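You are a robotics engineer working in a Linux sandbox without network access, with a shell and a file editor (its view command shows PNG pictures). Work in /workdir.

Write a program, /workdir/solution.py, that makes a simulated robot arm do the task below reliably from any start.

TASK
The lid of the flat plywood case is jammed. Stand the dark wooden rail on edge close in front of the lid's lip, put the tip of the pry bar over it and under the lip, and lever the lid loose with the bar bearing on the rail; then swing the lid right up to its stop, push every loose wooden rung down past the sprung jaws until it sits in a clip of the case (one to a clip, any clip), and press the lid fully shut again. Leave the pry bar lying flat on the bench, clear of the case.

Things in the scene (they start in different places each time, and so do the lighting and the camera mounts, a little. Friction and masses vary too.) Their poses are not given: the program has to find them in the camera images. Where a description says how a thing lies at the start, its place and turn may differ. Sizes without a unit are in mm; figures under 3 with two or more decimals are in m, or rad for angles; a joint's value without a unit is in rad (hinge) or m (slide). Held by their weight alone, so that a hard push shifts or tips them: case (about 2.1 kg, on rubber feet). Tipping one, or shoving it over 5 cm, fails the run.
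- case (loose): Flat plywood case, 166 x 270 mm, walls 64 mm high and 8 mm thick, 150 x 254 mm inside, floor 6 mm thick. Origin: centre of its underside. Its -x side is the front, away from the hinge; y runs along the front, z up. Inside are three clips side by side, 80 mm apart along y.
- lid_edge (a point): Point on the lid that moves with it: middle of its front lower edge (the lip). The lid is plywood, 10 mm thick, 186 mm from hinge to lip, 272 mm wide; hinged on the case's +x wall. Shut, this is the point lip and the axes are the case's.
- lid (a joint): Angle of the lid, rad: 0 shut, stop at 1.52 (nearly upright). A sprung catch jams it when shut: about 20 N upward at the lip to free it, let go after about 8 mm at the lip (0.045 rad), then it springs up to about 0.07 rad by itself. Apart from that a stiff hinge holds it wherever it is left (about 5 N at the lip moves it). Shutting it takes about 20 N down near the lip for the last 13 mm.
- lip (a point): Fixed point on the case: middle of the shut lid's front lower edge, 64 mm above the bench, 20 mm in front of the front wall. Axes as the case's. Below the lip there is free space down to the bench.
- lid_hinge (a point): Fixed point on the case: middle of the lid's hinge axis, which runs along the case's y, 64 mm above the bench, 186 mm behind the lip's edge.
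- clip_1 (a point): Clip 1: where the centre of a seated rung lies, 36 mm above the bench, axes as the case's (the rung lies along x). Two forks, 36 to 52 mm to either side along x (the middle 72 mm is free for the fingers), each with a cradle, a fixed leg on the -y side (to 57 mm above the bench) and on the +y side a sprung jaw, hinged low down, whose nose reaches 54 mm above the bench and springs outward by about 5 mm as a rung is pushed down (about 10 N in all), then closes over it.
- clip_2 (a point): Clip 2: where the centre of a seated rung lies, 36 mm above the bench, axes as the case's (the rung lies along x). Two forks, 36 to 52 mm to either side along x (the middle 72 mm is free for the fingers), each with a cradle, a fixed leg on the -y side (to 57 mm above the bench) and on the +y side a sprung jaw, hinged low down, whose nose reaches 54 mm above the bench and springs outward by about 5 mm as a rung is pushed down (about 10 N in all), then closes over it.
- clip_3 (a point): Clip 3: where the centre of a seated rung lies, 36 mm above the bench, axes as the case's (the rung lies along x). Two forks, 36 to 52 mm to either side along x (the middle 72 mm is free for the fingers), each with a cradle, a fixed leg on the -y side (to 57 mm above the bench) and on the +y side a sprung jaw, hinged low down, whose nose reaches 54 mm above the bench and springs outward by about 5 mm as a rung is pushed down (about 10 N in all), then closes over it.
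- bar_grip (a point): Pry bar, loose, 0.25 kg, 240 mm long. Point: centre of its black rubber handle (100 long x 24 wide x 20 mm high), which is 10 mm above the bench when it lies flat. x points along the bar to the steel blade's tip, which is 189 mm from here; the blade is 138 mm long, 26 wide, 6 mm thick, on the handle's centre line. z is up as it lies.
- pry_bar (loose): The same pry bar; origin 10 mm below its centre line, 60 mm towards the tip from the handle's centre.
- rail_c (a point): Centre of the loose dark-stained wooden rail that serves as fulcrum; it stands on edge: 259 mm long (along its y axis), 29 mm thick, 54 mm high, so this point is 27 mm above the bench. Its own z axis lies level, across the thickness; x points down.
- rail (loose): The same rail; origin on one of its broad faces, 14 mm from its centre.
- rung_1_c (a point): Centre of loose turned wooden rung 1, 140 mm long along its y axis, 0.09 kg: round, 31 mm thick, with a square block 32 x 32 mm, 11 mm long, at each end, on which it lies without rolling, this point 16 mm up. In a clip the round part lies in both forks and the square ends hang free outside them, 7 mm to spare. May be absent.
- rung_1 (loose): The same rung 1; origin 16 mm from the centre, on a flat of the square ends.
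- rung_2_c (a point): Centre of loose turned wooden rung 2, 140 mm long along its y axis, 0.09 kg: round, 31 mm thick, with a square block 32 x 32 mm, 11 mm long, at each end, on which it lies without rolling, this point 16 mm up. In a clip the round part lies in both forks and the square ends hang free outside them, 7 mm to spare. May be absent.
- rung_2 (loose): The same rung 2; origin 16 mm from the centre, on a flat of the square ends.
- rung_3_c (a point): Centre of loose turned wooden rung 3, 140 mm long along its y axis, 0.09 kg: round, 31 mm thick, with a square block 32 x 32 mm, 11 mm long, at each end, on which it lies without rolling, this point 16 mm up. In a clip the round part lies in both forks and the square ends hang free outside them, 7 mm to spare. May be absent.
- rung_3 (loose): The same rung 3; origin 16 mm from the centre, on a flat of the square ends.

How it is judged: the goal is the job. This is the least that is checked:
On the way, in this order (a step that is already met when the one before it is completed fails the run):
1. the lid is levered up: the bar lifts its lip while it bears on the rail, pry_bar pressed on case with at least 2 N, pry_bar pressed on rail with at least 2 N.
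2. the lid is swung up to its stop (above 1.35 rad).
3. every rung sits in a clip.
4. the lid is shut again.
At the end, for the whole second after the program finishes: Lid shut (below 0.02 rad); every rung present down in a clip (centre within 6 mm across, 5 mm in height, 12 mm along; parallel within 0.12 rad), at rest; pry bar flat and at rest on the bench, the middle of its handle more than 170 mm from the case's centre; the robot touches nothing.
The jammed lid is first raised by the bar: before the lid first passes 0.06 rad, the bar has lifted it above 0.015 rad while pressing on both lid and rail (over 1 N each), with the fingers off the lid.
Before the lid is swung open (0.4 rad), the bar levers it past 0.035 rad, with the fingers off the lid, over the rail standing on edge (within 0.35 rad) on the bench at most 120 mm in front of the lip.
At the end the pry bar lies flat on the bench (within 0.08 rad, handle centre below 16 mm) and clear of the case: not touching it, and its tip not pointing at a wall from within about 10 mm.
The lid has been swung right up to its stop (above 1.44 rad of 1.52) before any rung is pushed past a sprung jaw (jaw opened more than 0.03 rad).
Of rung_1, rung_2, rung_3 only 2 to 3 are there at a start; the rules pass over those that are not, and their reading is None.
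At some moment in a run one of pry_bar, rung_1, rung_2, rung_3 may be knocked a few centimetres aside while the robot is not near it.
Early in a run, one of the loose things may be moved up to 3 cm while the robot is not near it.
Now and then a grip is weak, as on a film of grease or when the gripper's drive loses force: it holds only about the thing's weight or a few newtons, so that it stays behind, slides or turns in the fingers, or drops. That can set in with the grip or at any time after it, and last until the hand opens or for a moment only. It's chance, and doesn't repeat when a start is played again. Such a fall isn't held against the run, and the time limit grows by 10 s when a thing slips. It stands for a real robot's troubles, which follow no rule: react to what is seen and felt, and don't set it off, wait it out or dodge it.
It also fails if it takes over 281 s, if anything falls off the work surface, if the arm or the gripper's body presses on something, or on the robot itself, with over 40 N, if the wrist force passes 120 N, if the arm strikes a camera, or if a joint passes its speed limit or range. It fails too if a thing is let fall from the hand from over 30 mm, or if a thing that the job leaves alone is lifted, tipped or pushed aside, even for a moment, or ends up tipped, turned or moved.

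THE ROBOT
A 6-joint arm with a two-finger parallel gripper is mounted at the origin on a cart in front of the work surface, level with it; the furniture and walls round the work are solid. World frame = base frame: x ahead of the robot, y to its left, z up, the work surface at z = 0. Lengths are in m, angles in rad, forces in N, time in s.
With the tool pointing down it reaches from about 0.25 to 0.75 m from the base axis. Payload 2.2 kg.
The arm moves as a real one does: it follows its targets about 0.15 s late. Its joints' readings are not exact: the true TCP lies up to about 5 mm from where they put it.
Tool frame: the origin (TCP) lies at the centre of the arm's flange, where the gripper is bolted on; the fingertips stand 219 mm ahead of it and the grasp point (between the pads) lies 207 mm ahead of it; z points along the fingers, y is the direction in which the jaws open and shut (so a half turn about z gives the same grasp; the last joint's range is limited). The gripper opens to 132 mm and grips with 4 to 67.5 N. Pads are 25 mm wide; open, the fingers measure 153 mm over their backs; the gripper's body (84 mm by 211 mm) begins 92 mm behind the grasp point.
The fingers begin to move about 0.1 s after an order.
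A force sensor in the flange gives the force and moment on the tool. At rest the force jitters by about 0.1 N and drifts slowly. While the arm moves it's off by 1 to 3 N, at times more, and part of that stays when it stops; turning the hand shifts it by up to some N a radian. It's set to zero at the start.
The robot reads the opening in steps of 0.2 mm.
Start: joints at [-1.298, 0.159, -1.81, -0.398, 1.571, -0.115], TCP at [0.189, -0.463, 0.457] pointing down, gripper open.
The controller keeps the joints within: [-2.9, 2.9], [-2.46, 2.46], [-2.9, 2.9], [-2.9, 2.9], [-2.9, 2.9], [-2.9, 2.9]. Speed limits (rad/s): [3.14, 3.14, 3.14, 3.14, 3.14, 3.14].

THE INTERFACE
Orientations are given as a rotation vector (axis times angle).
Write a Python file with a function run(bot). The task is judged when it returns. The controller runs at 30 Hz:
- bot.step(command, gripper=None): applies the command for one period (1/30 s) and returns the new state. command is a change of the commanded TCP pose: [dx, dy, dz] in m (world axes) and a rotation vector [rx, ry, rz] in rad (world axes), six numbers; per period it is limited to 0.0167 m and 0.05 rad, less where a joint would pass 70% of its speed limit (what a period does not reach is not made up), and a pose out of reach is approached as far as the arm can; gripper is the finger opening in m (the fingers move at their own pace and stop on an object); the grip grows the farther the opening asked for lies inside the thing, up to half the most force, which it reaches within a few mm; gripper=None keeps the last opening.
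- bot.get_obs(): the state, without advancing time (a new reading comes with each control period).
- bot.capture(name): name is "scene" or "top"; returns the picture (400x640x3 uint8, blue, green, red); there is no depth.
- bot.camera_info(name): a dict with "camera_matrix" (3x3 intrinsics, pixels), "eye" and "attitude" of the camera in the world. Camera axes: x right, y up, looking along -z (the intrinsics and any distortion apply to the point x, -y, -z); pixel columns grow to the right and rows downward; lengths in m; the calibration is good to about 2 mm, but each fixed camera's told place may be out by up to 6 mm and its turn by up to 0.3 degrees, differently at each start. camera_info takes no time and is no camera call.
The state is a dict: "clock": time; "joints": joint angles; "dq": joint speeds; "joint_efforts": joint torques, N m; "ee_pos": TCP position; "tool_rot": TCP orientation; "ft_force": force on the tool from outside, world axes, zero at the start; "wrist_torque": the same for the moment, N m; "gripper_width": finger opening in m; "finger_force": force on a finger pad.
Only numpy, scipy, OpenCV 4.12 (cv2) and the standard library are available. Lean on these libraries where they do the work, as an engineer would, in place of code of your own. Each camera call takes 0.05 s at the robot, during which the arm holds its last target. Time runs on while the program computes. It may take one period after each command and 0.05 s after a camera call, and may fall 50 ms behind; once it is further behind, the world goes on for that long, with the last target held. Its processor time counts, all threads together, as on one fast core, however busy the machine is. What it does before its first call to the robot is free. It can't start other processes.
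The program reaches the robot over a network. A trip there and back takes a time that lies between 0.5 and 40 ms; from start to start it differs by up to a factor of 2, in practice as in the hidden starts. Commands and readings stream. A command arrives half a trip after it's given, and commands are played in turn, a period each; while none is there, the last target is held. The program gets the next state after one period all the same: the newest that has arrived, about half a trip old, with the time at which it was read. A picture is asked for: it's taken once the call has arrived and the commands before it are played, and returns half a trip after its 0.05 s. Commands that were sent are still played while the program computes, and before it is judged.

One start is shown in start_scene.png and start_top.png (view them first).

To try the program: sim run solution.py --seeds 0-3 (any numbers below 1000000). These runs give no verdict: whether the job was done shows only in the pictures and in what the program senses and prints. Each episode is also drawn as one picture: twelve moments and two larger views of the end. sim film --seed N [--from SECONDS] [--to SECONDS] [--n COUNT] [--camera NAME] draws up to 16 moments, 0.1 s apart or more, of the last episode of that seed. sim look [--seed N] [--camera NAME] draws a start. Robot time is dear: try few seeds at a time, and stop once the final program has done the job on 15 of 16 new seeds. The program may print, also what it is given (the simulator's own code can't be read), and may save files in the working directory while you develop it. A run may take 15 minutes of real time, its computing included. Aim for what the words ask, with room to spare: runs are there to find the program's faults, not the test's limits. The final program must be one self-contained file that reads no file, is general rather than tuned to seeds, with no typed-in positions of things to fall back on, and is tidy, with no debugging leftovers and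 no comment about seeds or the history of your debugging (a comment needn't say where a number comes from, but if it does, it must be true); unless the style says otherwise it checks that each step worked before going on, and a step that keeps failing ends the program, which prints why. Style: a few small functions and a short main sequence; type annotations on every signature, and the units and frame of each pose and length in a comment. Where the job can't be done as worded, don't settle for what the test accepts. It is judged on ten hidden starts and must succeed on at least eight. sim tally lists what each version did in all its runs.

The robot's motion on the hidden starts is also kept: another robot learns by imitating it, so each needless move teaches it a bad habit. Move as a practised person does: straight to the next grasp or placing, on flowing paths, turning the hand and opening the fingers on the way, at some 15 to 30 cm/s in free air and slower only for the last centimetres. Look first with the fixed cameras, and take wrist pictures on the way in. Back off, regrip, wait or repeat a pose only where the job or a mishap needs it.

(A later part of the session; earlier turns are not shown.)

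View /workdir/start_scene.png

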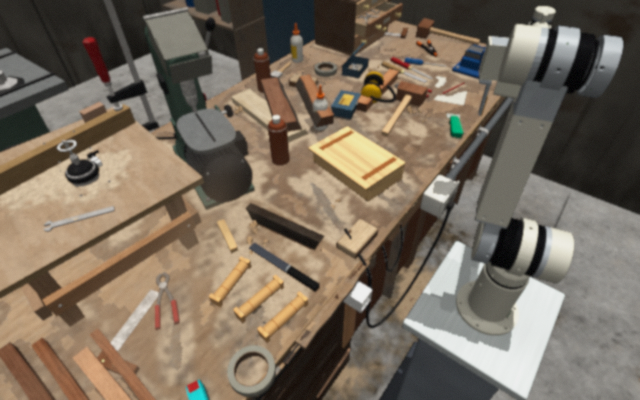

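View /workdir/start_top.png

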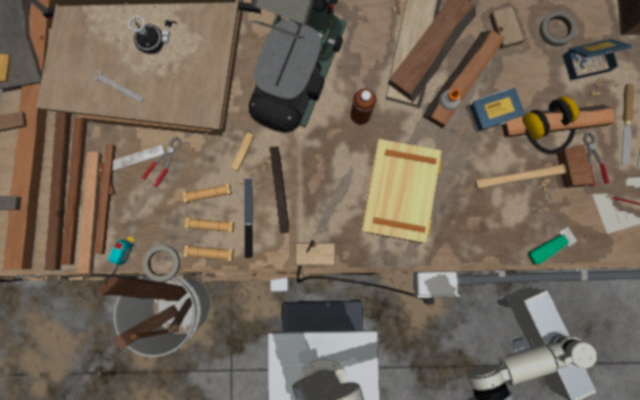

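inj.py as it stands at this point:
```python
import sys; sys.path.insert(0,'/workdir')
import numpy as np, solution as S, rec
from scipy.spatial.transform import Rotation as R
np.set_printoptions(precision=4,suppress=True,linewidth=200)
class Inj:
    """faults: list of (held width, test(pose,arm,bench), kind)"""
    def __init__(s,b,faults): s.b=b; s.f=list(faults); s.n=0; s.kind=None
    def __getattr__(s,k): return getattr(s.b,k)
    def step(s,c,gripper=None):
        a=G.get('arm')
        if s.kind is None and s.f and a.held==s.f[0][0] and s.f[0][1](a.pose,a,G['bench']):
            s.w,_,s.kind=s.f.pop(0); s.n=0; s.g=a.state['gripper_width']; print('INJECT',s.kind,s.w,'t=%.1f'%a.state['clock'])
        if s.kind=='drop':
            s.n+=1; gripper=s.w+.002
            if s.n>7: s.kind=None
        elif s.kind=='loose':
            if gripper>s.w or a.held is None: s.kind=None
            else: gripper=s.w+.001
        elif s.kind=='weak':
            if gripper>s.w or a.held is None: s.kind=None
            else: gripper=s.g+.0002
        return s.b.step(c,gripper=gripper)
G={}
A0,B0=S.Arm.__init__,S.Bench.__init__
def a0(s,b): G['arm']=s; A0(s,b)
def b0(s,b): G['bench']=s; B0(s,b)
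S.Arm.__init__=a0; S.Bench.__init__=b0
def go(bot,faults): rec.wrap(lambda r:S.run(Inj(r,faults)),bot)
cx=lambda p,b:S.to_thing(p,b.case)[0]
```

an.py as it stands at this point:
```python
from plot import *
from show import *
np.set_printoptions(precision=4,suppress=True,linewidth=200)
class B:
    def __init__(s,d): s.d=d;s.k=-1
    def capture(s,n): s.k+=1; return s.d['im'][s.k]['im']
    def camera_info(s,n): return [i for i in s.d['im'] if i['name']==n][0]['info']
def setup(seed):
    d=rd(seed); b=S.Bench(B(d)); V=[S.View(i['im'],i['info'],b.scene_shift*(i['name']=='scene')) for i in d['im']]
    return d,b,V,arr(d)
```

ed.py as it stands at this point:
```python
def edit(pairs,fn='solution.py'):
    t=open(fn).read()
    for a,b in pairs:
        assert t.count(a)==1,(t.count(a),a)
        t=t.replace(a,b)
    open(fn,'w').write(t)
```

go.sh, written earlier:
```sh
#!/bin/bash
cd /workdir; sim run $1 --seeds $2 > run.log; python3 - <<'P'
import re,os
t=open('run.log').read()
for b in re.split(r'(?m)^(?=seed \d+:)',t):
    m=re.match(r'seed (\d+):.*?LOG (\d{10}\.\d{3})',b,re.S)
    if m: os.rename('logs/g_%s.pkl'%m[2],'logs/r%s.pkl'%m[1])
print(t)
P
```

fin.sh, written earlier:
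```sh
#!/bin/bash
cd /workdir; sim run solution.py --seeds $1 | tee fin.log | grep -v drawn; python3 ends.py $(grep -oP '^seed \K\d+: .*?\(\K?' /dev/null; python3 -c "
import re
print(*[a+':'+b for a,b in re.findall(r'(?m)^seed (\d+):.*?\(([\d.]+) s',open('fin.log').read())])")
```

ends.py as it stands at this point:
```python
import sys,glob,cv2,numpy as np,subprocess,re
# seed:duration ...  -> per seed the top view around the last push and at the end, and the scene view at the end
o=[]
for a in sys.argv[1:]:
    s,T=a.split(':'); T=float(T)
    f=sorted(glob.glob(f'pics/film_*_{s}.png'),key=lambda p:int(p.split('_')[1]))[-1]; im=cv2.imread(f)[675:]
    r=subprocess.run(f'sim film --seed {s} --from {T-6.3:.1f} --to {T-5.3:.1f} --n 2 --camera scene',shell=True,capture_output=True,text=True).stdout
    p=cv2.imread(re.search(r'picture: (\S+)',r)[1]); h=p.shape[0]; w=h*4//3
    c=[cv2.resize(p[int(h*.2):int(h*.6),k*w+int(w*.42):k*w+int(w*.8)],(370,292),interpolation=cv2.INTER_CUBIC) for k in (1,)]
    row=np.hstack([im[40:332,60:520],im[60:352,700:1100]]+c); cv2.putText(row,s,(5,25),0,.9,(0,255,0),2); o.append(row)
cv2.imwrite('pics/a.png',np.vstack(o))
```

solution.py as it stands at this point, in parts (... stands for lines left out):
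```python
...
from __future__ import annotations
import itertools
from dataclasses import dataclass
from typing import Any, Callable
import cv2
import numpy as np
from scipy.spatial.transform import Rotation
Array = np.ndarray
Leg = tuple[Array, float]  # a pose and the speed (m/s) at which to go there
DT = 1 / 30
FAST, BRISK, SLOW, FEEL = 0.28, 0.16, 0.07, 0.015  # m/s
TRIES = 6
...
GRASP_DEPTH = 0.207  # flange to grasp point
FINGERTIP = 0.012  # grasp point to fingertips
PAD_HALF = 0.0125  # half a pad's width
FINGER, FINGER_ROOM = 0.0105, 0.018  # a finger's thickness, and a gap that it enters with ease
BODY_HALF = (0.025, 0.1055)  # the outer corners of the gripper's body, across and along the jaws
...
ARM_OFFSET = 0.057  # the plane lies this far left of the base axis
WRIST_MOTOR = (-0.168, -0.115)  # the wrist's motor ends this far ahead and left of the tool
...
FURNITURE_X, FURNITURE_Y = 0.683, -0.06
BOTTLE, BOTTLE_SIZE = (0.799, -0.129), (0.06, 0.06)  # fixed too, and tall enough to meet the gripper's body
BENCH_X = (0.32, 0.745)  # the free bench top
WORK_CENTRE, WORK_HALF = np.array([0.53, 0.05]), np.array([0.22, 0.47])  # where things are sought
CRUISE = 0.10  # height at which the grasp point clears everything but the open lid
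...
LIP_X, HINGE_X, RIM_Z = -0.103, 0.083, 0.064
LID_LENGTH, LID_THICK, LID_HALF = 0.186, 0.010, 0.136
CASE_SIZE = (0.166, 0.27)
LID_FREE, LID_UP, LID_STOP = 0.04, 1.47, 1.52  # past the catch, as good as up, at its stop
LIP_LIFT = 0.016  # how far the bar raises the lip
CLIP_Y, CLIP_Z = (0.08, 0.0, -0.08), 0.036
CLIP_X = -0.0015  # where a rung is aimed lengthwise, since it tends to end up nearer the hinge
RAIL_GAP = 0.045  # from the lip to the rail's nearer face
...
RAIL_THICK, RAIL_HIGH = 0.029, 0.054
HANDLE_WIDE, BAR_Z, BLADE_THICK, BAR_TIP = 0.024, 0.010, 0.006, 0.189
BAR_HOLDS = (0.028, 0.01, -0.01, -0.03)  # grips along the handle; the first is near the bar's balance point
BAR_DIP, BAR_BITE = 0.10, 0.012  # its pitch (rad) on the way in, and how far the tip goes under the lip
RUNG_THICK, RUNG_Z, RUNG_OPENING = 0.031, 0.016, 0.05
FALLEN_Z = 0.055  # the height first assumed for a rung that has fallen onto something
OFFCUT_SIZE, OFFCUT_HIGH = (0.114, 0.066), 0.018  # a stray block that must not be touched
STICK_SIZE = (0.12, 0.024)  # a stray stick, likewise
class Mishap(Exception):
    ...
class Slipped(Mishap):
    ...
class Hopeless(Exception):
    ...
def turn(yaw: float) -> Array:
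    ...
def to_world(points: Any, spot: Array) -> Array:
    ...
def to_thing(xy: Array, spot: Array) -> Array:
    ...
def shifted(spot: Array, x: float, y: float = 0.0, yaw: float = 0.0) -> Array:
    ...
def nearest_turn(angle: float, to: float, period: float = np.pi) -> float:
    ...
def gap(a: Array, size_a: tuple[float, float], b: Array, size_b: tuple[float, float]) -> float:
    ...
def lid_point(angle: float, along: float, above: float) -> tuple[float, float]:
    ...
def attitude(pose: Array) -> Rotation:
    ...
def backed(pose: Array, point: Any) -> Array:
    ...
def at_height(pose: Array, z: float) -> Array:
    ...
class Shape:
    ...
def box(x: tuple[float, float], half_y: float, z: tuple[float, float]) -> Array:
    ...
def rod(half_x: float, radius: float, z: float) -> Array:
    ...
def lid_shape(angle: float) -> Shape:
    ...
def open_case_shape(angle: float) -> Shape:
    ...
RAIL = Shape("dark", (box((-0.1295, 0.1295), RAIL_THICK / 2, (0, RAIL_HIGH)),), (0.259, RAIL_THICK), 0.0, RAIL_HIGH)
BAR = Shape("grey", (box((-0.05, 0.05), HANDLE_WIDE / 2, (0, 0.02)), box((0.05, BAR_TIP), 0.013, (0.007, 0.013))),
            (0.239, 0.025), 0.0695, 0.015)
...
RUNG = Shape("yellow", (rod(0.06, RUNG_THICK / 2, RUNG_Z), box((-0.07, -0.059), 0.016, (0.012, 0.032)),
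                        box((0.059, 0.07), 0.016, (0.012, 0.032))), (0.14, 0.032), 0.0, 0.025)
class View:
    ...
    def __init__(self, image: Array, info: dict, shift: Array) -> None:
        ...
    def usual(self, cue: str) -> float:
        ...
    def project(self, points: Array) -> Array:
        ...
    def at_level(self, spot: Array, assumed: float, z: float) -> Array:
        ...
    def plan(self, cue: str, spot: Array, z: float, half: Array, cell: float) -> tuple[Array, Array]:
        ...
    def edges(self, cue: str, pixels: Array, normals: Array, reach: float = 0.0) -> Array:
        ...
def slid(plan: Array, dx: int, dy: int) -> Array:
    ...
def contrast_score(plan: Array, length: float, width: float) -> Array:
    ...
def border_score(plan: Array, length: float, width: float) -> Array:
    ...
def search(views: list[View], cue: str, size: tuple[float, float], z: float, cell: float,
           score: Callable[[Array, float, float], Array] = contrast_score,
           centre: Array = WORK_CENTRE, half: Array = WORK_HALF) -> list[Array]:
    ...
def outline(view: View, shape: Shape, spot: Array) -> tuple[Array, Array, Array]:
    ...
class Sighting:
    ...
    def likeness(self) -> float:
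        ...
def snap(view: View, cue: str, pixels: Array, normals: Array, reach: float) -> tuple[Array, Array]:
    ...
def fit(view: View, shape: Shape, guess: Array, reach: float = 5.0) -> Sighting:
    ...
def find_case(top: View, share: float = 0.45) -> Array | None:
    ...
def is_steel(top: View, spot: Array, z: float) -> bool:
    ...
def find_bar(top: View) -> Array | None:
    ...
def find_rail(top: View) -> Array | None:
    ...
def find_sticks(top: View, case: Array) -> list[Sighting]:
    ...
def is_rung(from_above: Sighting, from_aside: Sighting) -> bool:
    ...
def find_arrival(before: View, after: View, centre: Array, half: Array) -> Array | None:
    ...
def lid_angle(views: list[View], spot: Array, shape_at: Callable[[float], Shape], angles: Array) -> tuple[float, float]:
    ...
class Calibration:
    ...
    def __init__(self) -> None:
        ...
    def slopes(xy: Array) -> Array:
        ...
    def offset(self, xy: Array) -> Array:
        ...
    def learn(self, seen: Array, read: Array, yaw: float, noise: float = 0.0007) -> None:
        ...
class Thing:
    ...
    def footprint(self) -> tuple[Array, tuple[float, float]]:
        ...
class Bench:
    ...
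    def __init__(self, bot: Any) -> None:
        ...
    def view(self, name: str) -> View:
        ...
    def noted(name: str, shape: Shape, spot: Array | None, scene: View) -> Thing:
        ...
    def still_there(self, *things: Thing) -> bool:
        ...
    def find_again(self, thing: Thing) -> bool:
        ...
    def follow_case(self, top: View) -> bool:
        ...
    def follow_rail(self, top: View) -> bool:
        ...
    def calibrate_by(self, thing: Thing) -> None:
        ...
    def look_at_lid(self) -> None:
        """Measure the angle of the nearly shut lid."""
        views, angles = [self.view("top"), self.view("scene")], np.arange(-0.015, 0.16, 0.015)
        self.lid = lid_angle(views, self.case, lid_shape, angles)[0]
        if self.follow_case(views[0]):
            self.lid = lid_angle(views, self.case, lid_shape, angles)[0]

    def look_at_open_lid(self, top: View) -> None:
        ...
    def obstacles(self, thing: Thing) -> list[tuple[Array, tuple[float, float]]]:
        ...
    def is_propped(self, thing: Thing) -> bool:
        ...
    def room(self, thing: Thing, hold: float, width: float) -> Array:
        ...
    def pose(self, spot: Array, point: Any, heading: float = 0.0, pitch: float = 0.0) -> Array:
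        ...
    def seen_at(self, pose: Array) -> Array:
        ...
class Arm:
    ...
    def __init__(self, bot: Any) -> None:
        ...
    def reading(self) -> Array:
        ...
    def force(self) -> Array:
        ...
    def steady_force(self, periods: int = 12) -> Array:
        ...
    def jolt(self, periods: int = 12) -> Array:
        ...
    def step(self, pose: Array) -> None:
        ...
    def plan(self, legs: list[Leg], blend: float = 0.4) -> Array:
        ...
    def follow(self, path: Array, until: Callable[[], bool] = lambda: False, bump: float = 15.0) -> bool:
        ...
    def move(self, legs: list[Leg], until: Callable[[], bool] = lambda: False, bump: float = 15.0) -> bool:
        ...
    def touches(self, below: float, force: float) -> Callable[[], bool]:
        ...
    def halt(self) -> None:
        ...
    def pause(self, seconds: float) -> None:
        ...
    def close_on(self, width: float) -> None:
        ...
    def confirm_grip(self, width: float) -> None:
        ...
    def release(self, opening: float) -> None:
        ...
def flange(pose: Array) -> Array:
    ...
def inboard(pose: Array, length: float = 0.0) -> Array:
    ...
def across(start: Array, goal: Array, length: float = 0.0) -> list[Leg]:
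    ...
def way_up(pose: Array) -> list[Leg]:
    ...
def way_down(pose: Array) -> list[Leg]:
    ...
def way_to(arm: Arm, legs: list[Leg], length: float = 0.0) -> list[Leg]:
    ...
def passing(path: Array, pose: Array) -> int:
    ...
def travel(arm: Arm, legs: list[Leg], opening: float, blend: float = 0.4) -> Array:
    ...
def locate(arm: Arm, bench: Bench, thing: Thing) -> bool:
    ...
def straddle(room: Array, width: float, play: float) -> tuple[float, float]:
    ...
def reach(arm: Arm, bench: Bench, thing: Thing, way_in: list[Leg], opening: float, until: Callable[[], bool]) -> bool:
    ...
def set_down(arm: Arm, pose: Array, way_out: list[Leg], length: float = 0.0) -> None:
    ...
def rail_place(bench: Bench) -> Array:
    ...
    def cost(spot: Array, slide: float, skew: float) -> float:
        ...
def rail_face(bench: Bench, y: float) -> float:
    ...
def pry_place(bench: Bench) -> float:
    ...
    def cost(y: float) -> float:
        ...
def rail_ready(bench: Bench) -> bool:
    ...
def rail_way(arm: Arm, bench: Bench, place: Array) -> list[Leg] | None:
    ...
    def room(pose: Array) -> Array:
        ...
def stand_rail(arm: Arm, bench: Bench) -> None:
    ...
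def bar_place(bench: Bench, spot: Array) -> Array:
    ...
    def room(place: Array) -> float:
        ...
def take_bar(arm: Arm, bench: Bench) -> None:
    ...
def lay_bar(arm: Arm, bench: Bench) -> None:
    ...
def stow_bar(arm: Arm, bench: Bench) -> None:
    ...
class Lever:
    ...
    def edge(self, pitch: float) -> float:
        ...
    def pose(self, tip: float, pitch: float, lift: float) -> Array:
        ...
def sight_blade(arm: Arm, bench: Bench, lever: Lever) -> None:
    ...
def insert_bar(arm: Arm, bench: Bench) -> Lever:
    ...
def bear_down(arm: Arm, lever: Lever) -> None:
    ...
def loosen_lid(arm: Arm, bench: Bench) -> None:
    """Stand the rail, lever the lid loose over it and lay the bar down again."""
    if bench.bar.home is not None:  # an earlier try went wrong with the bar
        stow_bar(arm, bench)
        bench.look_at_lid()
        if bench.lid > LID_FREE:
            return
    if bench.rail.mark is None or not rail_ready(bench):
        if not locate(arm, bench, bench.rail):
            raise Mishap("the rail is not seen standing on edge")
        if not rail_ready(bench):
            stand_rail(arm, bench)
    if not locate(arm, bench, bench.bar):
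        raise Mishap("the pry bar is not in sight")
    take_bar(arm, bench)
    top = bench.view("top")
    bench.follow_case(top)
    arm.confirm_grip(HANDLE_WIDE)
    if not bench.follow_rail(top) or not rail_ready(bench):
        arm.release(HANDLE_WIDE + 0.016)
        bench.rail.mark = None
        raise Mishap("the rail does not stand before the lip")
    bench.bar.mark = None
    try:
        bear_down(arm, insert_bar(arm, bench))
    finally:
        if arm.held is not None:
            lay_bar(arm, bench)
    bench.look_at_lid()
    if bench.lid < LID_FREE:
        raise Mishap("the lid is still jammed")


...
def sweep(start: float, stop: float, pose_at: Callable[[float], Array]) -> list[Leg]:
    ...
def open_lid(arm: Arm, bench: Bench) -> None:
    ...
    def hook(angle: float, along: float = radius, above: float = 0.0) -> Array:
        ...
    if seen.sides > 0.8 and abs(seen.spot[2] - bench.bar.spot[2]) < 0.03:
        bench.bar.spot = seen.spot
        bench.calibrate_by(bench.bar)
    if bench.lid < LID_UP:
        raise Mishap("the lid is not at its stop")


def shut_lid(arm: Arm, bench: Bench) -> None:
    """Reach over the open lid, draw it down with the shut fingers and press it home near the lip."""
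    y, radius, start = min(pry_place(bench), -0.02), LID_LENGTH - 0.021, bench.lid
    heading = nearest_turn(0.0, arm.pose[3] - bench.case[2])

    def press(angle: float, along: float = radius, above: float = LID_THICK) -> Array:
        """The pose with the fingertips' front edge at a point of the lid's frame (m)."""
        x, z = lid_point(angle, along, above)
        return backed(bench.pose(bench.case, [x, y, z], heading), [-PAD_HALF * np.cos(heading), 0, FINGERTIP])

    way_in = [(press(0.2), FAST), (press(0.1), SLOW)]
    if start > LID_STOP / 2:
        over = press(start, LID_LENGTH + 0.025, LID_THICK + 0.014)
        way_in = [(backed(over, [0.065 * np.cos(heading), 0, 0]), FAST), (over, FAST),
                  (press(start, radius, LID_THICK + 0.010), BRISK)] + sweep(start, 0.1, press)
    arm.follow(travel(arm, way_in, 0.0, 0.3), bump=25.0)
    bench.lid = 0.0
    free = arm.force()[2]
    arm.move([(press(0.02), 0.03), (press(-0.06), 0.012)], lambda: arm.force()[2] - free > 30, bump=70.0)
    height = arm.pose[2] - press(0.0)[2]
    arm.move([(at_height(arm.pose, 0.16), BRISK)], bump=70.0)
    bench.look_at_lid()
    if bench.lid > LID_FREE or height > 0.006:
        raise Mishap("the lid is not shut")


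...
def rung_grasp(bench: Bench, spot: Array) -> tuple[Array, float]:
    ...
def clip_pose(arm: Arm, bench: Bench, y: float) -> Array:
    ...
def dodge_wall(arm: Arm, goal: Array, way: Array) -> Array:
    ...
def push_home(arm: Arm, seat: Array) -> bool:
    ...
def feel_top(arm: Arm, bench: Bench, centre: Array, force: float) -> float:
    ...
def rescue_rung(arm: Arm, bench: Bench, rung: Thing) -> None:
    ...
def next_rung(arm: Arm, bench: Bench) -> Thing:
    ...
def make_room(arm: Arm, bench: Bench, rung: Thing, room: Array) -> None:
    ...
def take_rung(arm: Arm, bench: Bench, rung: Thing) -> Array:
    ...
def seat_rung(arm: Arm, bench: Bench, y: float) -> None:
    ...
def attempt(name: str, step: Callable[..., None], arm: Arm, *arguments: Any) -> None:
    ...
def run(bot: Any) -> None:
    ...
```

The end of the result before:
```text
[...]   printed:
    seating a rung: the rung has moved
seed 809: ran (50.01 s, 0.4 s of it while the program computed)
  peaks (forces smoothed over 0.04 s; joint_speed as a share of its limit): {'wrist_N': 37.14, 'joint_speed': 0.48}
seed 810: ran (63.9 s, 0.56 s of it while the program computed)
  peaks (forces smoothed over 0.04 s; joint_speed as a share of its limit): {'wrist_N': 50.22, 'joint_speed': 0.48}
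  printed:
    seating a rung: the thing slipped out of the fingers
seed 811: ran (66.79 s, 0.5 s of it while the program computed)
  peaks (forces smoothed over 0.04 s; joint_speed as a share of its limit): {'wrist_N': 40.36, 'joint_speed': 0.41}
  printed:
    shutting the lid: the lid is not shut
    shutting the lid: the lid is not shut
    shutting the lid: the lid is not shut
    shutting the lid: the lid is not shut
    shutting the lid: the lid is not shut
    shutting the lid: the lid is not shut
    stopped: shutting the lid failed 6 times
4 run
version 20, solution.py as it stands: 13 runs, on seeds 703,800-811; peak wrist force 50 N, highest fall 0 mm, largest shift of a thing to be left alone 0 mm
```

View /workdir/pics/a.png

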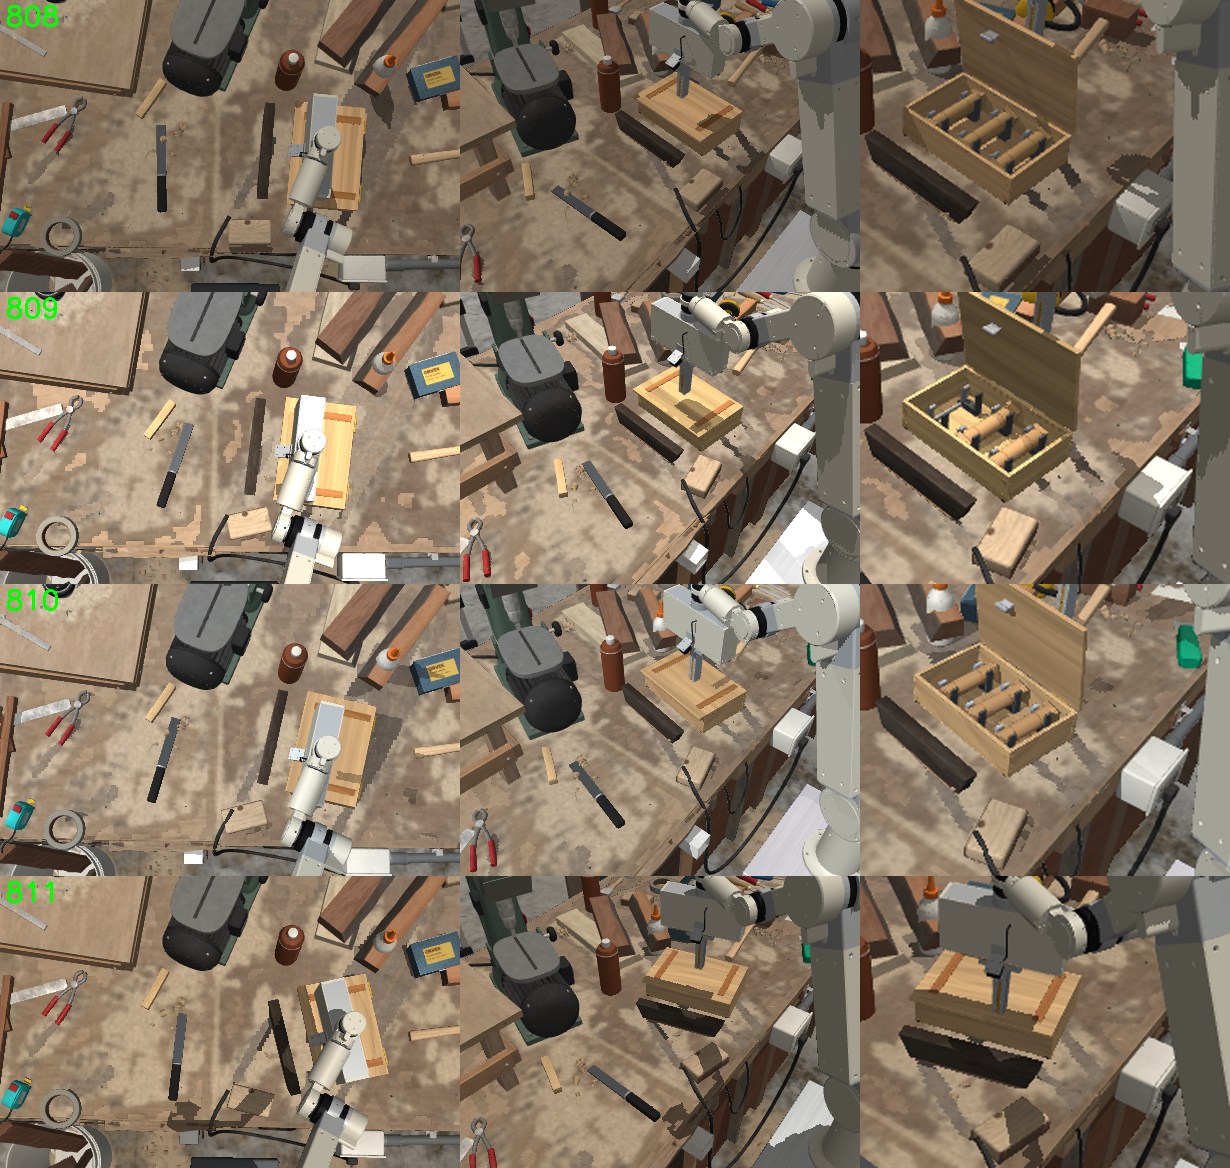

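```bash
cd /workdir && cat > f1.py <<'E'
import sys; sys.path.insert(0,'/workdir')
from inj import *
S.TRIES=2
LL=S.Bench.look_at_lid
def ll(b):
    LL(b); print('lid',b.lid,b.case,b.calibration.bench_z)
S.Bench.look_at_lid=ll
def run(bot): go(bot,[])
E
./go.sh f1.py 811; cat > t25.py <<'E'
from an import *
from solution import *
np.set_printoptions(precision=3,linewidth=220); o=[]
ang=np.arange(-.015,.16,.015); print(ang)
for s in (811,21,100,101,102,103,202,22,307):
    d,b,V,A=setup(s); c=b.case+([.019,-.003,0] if s==307 else 0); I=d['im']
    ks=[k for k,i in enumerate(I[:-1]) if i['name']=='top' and I[k+1]['name']=='scene' and i['obs']['clock']>15 and (abs(i['obs']['gripper_width']-.04)<.004 and i['obs']['ee_pos'][2]<.23 or i['obs']['gripper_width']<.002 and i['obs']['ee_pos'][2]<.39)]
    for k in [0]+ks[:1]+[k for k in ks if I[k]['obs']['gripper_width']<.002][:1]:
        sc=np.array([[lid_angle([V[j]],c,lid_shape,np.array([a]))[1] for a in ang] for j in (k,k+1)]); print(s,k,'%.3f %.3f %.3f'%(ang[sc[0].argmax()],ang[sc[1].argmax()],ang[sc.sum(0).argmax()]),sc[0].round(2),sc[1].round(2))
    t=A['clock']; m=(A['ft_force'][:,2]>25)&(A['gripper_width']<.002); print('   press z',A['gp'][m,2][[0,-1]])
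    if s==811:
        for j in (0,1,k,k+1):
            P=V[j].project(to_world(outline(V[j],lid_shape(0),c)[0],c)); q=P.mean(0).astype(int); cr=cv2.resize(I[j]['im'][q[1]-70:q[1]+70,q[0]-75:q[0]+75],None,fx=5,fy=5,interpolation=cv2.INTER_CUBIC)
            for p in P: cv2.circle(cr,tuple(((p-q+[75,70]+.5)*5).astype(int)),1,(255,0,0),-1)
            o.append(cr)
cv2.imwrite('pics/a.png',np.vstack([np.hstack(o[:2]),np.hstack(o[2:])]))
E
python3 t25.py
```

View /workdir/pics/a.png

```text
seed 811: ran (54.49 s, 0.47 s of it while the program computed)
  peaks (forces smoothed over 0.04 s; joint_speed as a share of its limit): {'wrist_N': 40.34, 'joint_speed': 0.41}
  printed:
    lid 0.06 [ 0.571  -0.2868 -1.3288] -0.003115679412167411
    lid 0.135 [ 0.571  -0.2868 -1.3288] -0.003115679412167411
    shutting the lid: the lid is not shut
    lid 0.135 [ 0.571  -0.2868 -1.3288] -0.003115679412167411
    shutting the lid: the lid is not shut
    stopped: shutting the lid failed 2 times
    LOG 1799224861.559
seed 811 drawn, picture: /workdir/pics/film_118_811.png
1 run

[-0.015  0.     0.015  0.03   0.045  0.06   0.075  0.09   0.105  0.12   0.135  0.15 ]
811 0 0.015 0.000 0.000 [0.24 0.25 0.25 0.24 0.24 0.23 0.22 0.21 0.2  0.19 0.18 0.17] [0.4  0.4  0.37 0.32 0.28 0.25 0.24 0.23 0.22 0.21 0.2  0.19]
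811 9 0.075 0.060 0.060 [0.2  0.21 0.22 0.23 0.24 0.25 0.25 0.25 0.24 0.23 0.22 0.21] [0.12 0.13 0.15 0.19 0.24 0.27 0.27 0.23 0.19 0.16 0.14 0.14]
811 18 0.150 0.135 0.135 [0.13 0.14 0.14 0.14 0.14 0.14 0.14 0.14 0.14 0.15 0.15 0.15] [0.28 0.28 0.28 0.27 0.26 0.25 0.24 0.25 0.27 0.3  0.3  0.27]
   press z [0.082 0.082]
21 0 0.000 0.000 0.000 [0.39 0.39 0.39 0.39 0.38 0.37 0.36 0.34 0.33 0.31 0.29 0.28] [0.47 0.48 0.48 0.41 0.34 0.3  0.28 0.26 0.24 0.22 0.21 0.2 ]
21 9 0.075 0.075 0.075 [0.35 0.36 0.37 0.39 0.39 0.4  0.4  0.4  0.39 0.37 0.36 0.34] [0.08 0.09 0.13 0.19 0.24 0.26 0.27 0.23 0.18 0.15 0.13 0.12]
21 21 0.030 0.000 0.015 [0.29 0.29 0.3  0.3  0.3  0.29 0.28 0.28 0.27 0.25 0.24 0.23] [0.44 0.46 0.46 0.4  0.33 0.28 0.26 0.24 0.23 0.22 0.2  0.19]
   press z [0.082 0.082]
100 0 0.000 0.000 0.000 [0.36 0.37 0.37 0.36 0.36 0.35 0.33 0.32 0.3  0.28 0.26 0.24] [0.45 0.45 0.42 0.36 0.3  0.26 0.24 0.23 0.22 0.21 0.21 0.21]
100 9 0.075 0.060 0.060 [0.31 0.32 0.34 0.35 0.35 0.36 0.36 0.36 0.35 0.34 0.32 0.3 ] [0.14 0.16 0.2  0.25 0.3  0.31 0.31 0.27 0.23 0.2  0.2  0.2 ]
100 26 0.015 0.000 0.000 [0.26 0.26 0.26 0.26 0.26 0.25 0.24 0.23 0.22 0.21 0.19 0.18] [0.35 0.35 0.32 0.28 0.23 0.19 0.18 0.18 0.17 0.17 0.16 0.16]
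   press z [0.082 0.082]
101 0 0.000 0.000 0.000 [0.34 0.35 0.35 0.34 0.33 0.32 0.31 0.29 0.27 0.26 0.24 0.23] [0.45 0.45 0.44 0.38 0.32 0.28 0.26 0.24 0.23 0.22 0.21 0.2 ]
101 9 0.075 0.075 0.075 [0.29 0.31 0.32 0.33 0.34 0.35 0.35 0.35 0.34 0.32 0.3  0.28] [0.1  0.11 0.13 0.17 0.2  0.22 0.22 0.2  0.17 0.15 0.13 0.13]
101 21 0.000 0.015 0.015 [0.22 0.22 0.22 0.22 0.22 0.22 0.22 0.21 0.21 0.21 0.21 0.22] [0.37 0.39 0.39 0.38 0.36 0.33 0.29 0.25 0.22 0.21 0.21 0.2 ]
   press z [0.082 0.082]
102 0 0.015 0.000 0.000 [0.26 0.26 0.26 0.26 0.25 0.25 0.24 0.23 0.22 0.21 0.2  0.19] [0.38 0.39 0.37 0.34 0.29 0.25 0.23 0.21 0.19 0.18 0.17 0.16]
102 9 0.075 0.060 0.075 [0.21 0.22 0.23 0.24 0.25 0.25 0.26 0.26 0.25 0.24 0.23 0.22] [0.1  0.12 0.14 0.17 0.19 0.2  0.2  0.18 0.15 0.13 0.11 0.1 ]
102 22 0.015 0.000 0.000 [0.17 0.17 0.17 0.17 0.17 0.16 0.16 0.15 0.14 0.14 0.13 0.13] [0.31 0.33 0.31 0.27 0.23 0.2  0.17 0.16 0.15 0.15 0.14 0.13]
   press z [0.082 0.082]
103 0 0.000 0.000 0.000 [0.42 0.42 0.42 0.42 0.41 0.4  0.39 0.37 0.36 0.34 0.32 0.3 ] [0.47 0.48 0.46 0.41 0.36 0.33 0.31 0.29 0.28 0.27 0.25 0.24]
103 23 0.075 0.060 0.075 [0.37 0.38 0.4  0.41 0.41 0.42 0.42 0.42 0.41 0.4  0.38 0.36] [0.14 0.16 0.19 0.23 0.27 0.28 0.28 0.25 0.21 0.18 0.17 0.16]
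103 64 0.045 0.000 0.000 [0.23 0.23 0.24 0.24 0.24 0.24 0.23 0.23 0.22 0.22 0.21 0.2 ] [0.4  0.41 0.39 0.36 0.32 0.3  0.28 0.26 0.25 0.24 0.22 0.21]
   press z [0.059 0.083]
202 0 0.000 0.000 0.000 [0.23 0.23 0.23 0.23 0.22 0.21 0.2  0.19 0.18 0.17 0.16 0.15] [0.36 0.37 0.34 0.29 0.25 0.22 0.2  0.19 0.18 0.17 0.16 0.16]
202 9 0.075 0.060 0.060 [0.19 0.2  0.21 0.22 0.23 0.23 0.23 0.23 0.22 0.21 0.2  0.19] [0.16 0.18 0.21 0.25 0.3  0.33 0.32 0.28 0.23 0.19 0.18 0.17]
202 21 0.015 0.000 0.000 [0.14 0.14 0.14 0.14 0.14 0.14 0.14 0.14 0.13 0.13 0.13 0.13] [0.27 0.27 0.26 0.24 0.22 0.21 0.21 0.22 0.23 0.21 0.18 0.16]
   press z [0.082 0.082]
22 0 0.015 0.000 0.000 [0.45 0.46 0.46 0.45 0.45 0.44 0.43 0.41 0.39 0.38 0.36 0.35] [0.47 0.48 0.46 0.41 0.35 0.31 0.29 0.28 0.27 0.25 0.24 0.23]
22 11 0.075 0.060 0.060 [0.42 0.43 0.44 0.45 0.46 0.46 0.46 0.46 0.45 0.44 0.42 0.4 ] [0.15 0.17 0.19 0.23 0.27 0.31 0.3  0.26 0.21 0.17 0.15 0.15]
22 23 0.030 0.000 0.000 [0.3  0.31 0.31 0.31 0.31 0.3  0.3  0.29 0.28 0.27 0.26 0.25] [0.42 0.43 0.4  0.35 0.31 0.28 0.27 0.26 0.26 0.25 0.24 0.22]
   press z [0.083 0.083]
307 0 -0.015 -0.015 -0.015 [0.04 0.04 0.03 0.03 0.03 0.03 0.03 0.03 0.03 0.03 0.03 0.03] [0.13 0.1  0.07 0.06 0.06 0.06 0.06 0.05 0.06 0.06 0.06 0.06]
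307 9 0.060 0.060 0.060 [0.29 0.3  0.31 0.31 0.32 0.32 0.32 0.32 0.31 0.3  0.28 0.26] [0.17 0.18 0.19 0.2  0.22 0.23 0.23 0.21 0.19 0.17 0.18 0.18]
307 26 0.030 0.000 0.015 [0.22 0.22 0.22 0.22 0.22 0.22 0.22 0.21 0.21 0.2  0.2  0.19] [0.33 0.36 0.36 0.33 0.28 0.25 0.23 0.22 0.21 0.2  0.19 0.19]
   press z [0.082 0.082]
```

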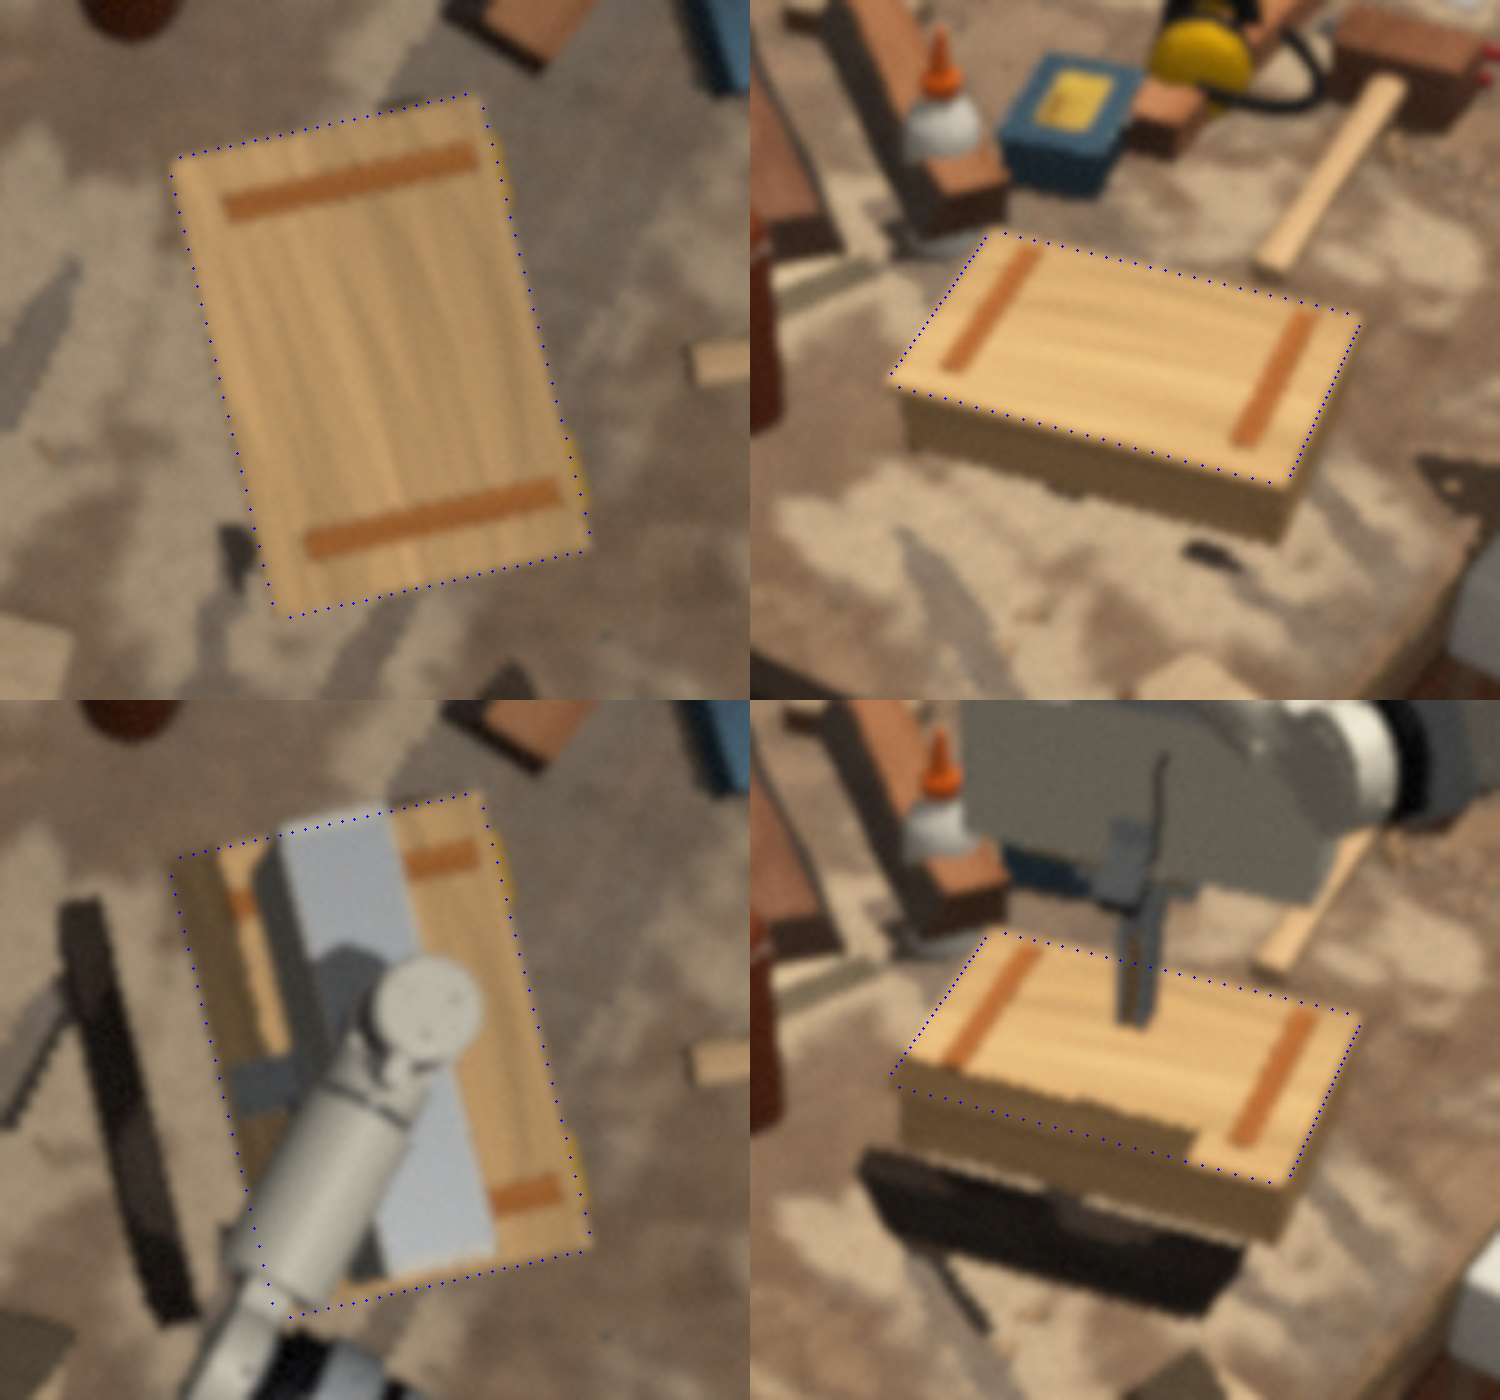

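```bash
cd /workdir && python3 - <<'E'
from ed import edit
edit([
("np.arange(-0.015, 0.16, 0.015)","np.arange(-0.015, 0.1, 0.015)"),
("""    arm.move([(press(0.02), 0.03), (press(-0.06), 0.012)], lambda: arm.force()[2] - free > 30, bump=70.0)
    height = arm.pose[2] - press(0.0)[2]
""","""    pressed = arm.move([(press(0.02), 0.03), (press(-0.06), 0.012)], lambda: arm.force()[2] - free > 30, bump=70.0)
    height = arm.pose[2] - press(0.0)[2]  # m above the shut lid, under more force than the catch takes
"""),
("""    bench.look_at_lid()
    if bench.lid > LID_FREE or height > 0.006:
""","""    if not pressed or height > 0.003:
"""),
])
E
cat > mv.py <<'E'
import subprocess,re,cv2,numpy as np,sys
o=[]
for s,a,b in ((200,0,3.5),(401,0,3.5),(808,0,22),(808,22,50)):
    r=subprocess.run(f'sim film --seed {s} --from {a} --to {b} --n 4 --camera top',shell=True,capture_output=True,text=True).stdout
    p=cv2.imread(re.search(r'picture: (\S+)',r)[1]); h=p.shape[0]//2; w=p.shape[1]//2
    o.append(np.hstack([cv2.resize(p[y+int(h*.28):y+int(h*.7),x+int(w*.18):x+int(w*.62)],(370,265)) for y in (0,h) for x in (0,w)]))
cv2.imwrite('pics/a.png',np.vstack(o))
E
python3 mv.py; grep -n "def shut_lid" -A27 solution.py
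```

View /workdir/pics/a.png

```text
1096:def shut_lid(arm: Arm, bench: Bench) -> None:
1097-    """Reach over the open lid, draw it down with the shut fingers and press it home near the lip."""
1098-    y, radius, start = min(pry_place(bench), -0.02), LID_LENGTH - 0.021, bench.lid
1099-    heading = nearest_turn(0.0, arm.pose[3] - bench.case[2])
1100-
1101-    def press(angle: float, along: float = radius, above: float = LID_THICK) -> Array:
1102-        """The pose with the fingertips' front edge at a point of the lid's frame (m)."""
1103-        x, z = lid_point(angle, along, above)
1104-        return backed(bench.pose(bench.case, [x, y, z], heading), [-PAD_HALF * np.cos(heading), 0, FINGERTIP])
1105-
1106-    way_in = [(press(0.2), FAST), (press(0.1), SLOW)]
1107-    if start > LID_STOP / 2:
1108-        over = press(start, LID_LENGTH + 0.025, LID_THICK + 0.014)
1109-        way_in = [(backed(over, [0.065 * np.cos(heading), 0, 0]), FAST), (over, FAST),
1110-                  (press(start, radius, LID_THICK + 0.010), BRISK)] + sweep(start, 0.1, press)
1111-    arm.follow(travel(arm, way_in, 0.0, 0.3), bump=25.0)
1112-    bench.lid = 0.0
1113-    free = arm.force()[2]
1114-    pressed = arm.move([(press(0.02), 0.03), (press(-0.06), 0.012)], lambda: arm.force()[2] - free > 30, bump=70.0)
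1115-    height = arm.pose[2] - press(0.0)[2]  # m above the shut lid, under more force than the catch takes
1116-    arm.move([(at_height(arm.pose, 0.16), BRISK)], bump=70.0)
1117-    if not pressed or height > 0.003:
1118-        raise Mishap("the lid is not shut")
1119-
1120-
1121-# ---------------------------------------------------------------- the rungs
1122-
1123-def rung_grasp(bench: Bench, spot: Array) -> tuple[Array, float]:
```

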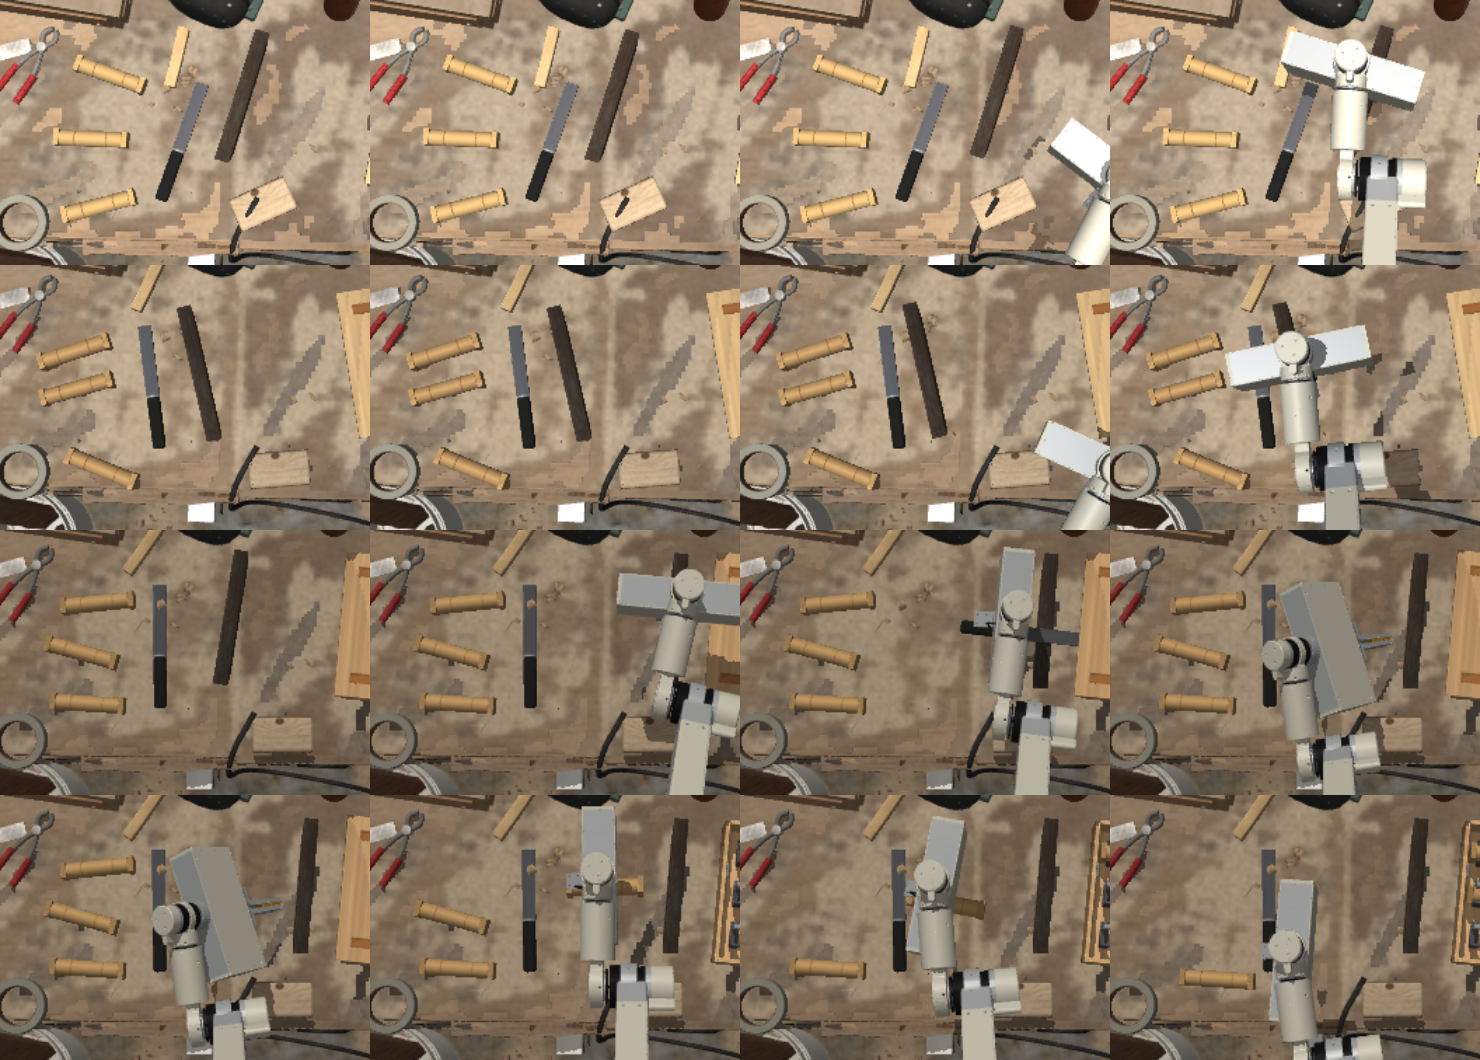

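```bash
cd /workdir && cat fin.sh && python3 -c "import ast;ast.parse(open('solution.py').read())" && wc -l solution.py && ./fin.sh 900-903; sim tally | tail -2
```

```text
#!/bin/bash
cd /workdir; sim run solution.py --seeds $1 | tee fin.log | grep -v drawn; python3 ends.py $(python3 -c "
import re
print(*[a+':'+b for a,b in re.findall(r'(?m)^seed (\d+):.*?\(([\d.]+) s',open('fin.log').read())])")
1309 solution.py
seed 900: ran (63.77 s, 0.51 s of it while the program computed)
  peaks (forces smoothed over 0.04 s; joint_speed as a share of its limit): {'wrist_N': 50.52, 'joint_speed': 0.45}
  printed:
    seating a rung: the thing slipped out of the fingers
seed 901: ran (50.49 s, 0.41 s of it while the program computed)
  peaks (forces smoothed over 0.04 s; joint_speed as a share of its limit): {'wrist_N': 49.59, 'joint_speed': 0.38}
seed 902: ran (65.18 s, 0.72 s of it while the program computed)
  peaks (forces smoothed over 0.04 s; joint_speed as a share of its limit): {'wrist_N': 50.74, 'joint_speed': 0.41}
  printed:
    loosening the lid: the rail has moved
    seating a rung: the thing slipped out of the fingers
seed 903: ran (48.29 s, 0.41 s of it while the program computed)
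  peaks (forces smoothed over 0.04 s; joint_speed as a share of its limit): {'wrist_N': 44.45, 'joint_speed': 0.36}
4 run
version 21, f1.py: 1 runs, on seeds 811; peak wrist force 40 N, highest fall 0 mm, largest shift of a thing to be left alone 0 mm
version 22, solution.py as it stands: 4 runs, on seeds 900-903; peak wrist force 51 N, highest fall 0 mm, largest shift of a thing to be left alone 0 mm
```

View /workdir/pics/a.png

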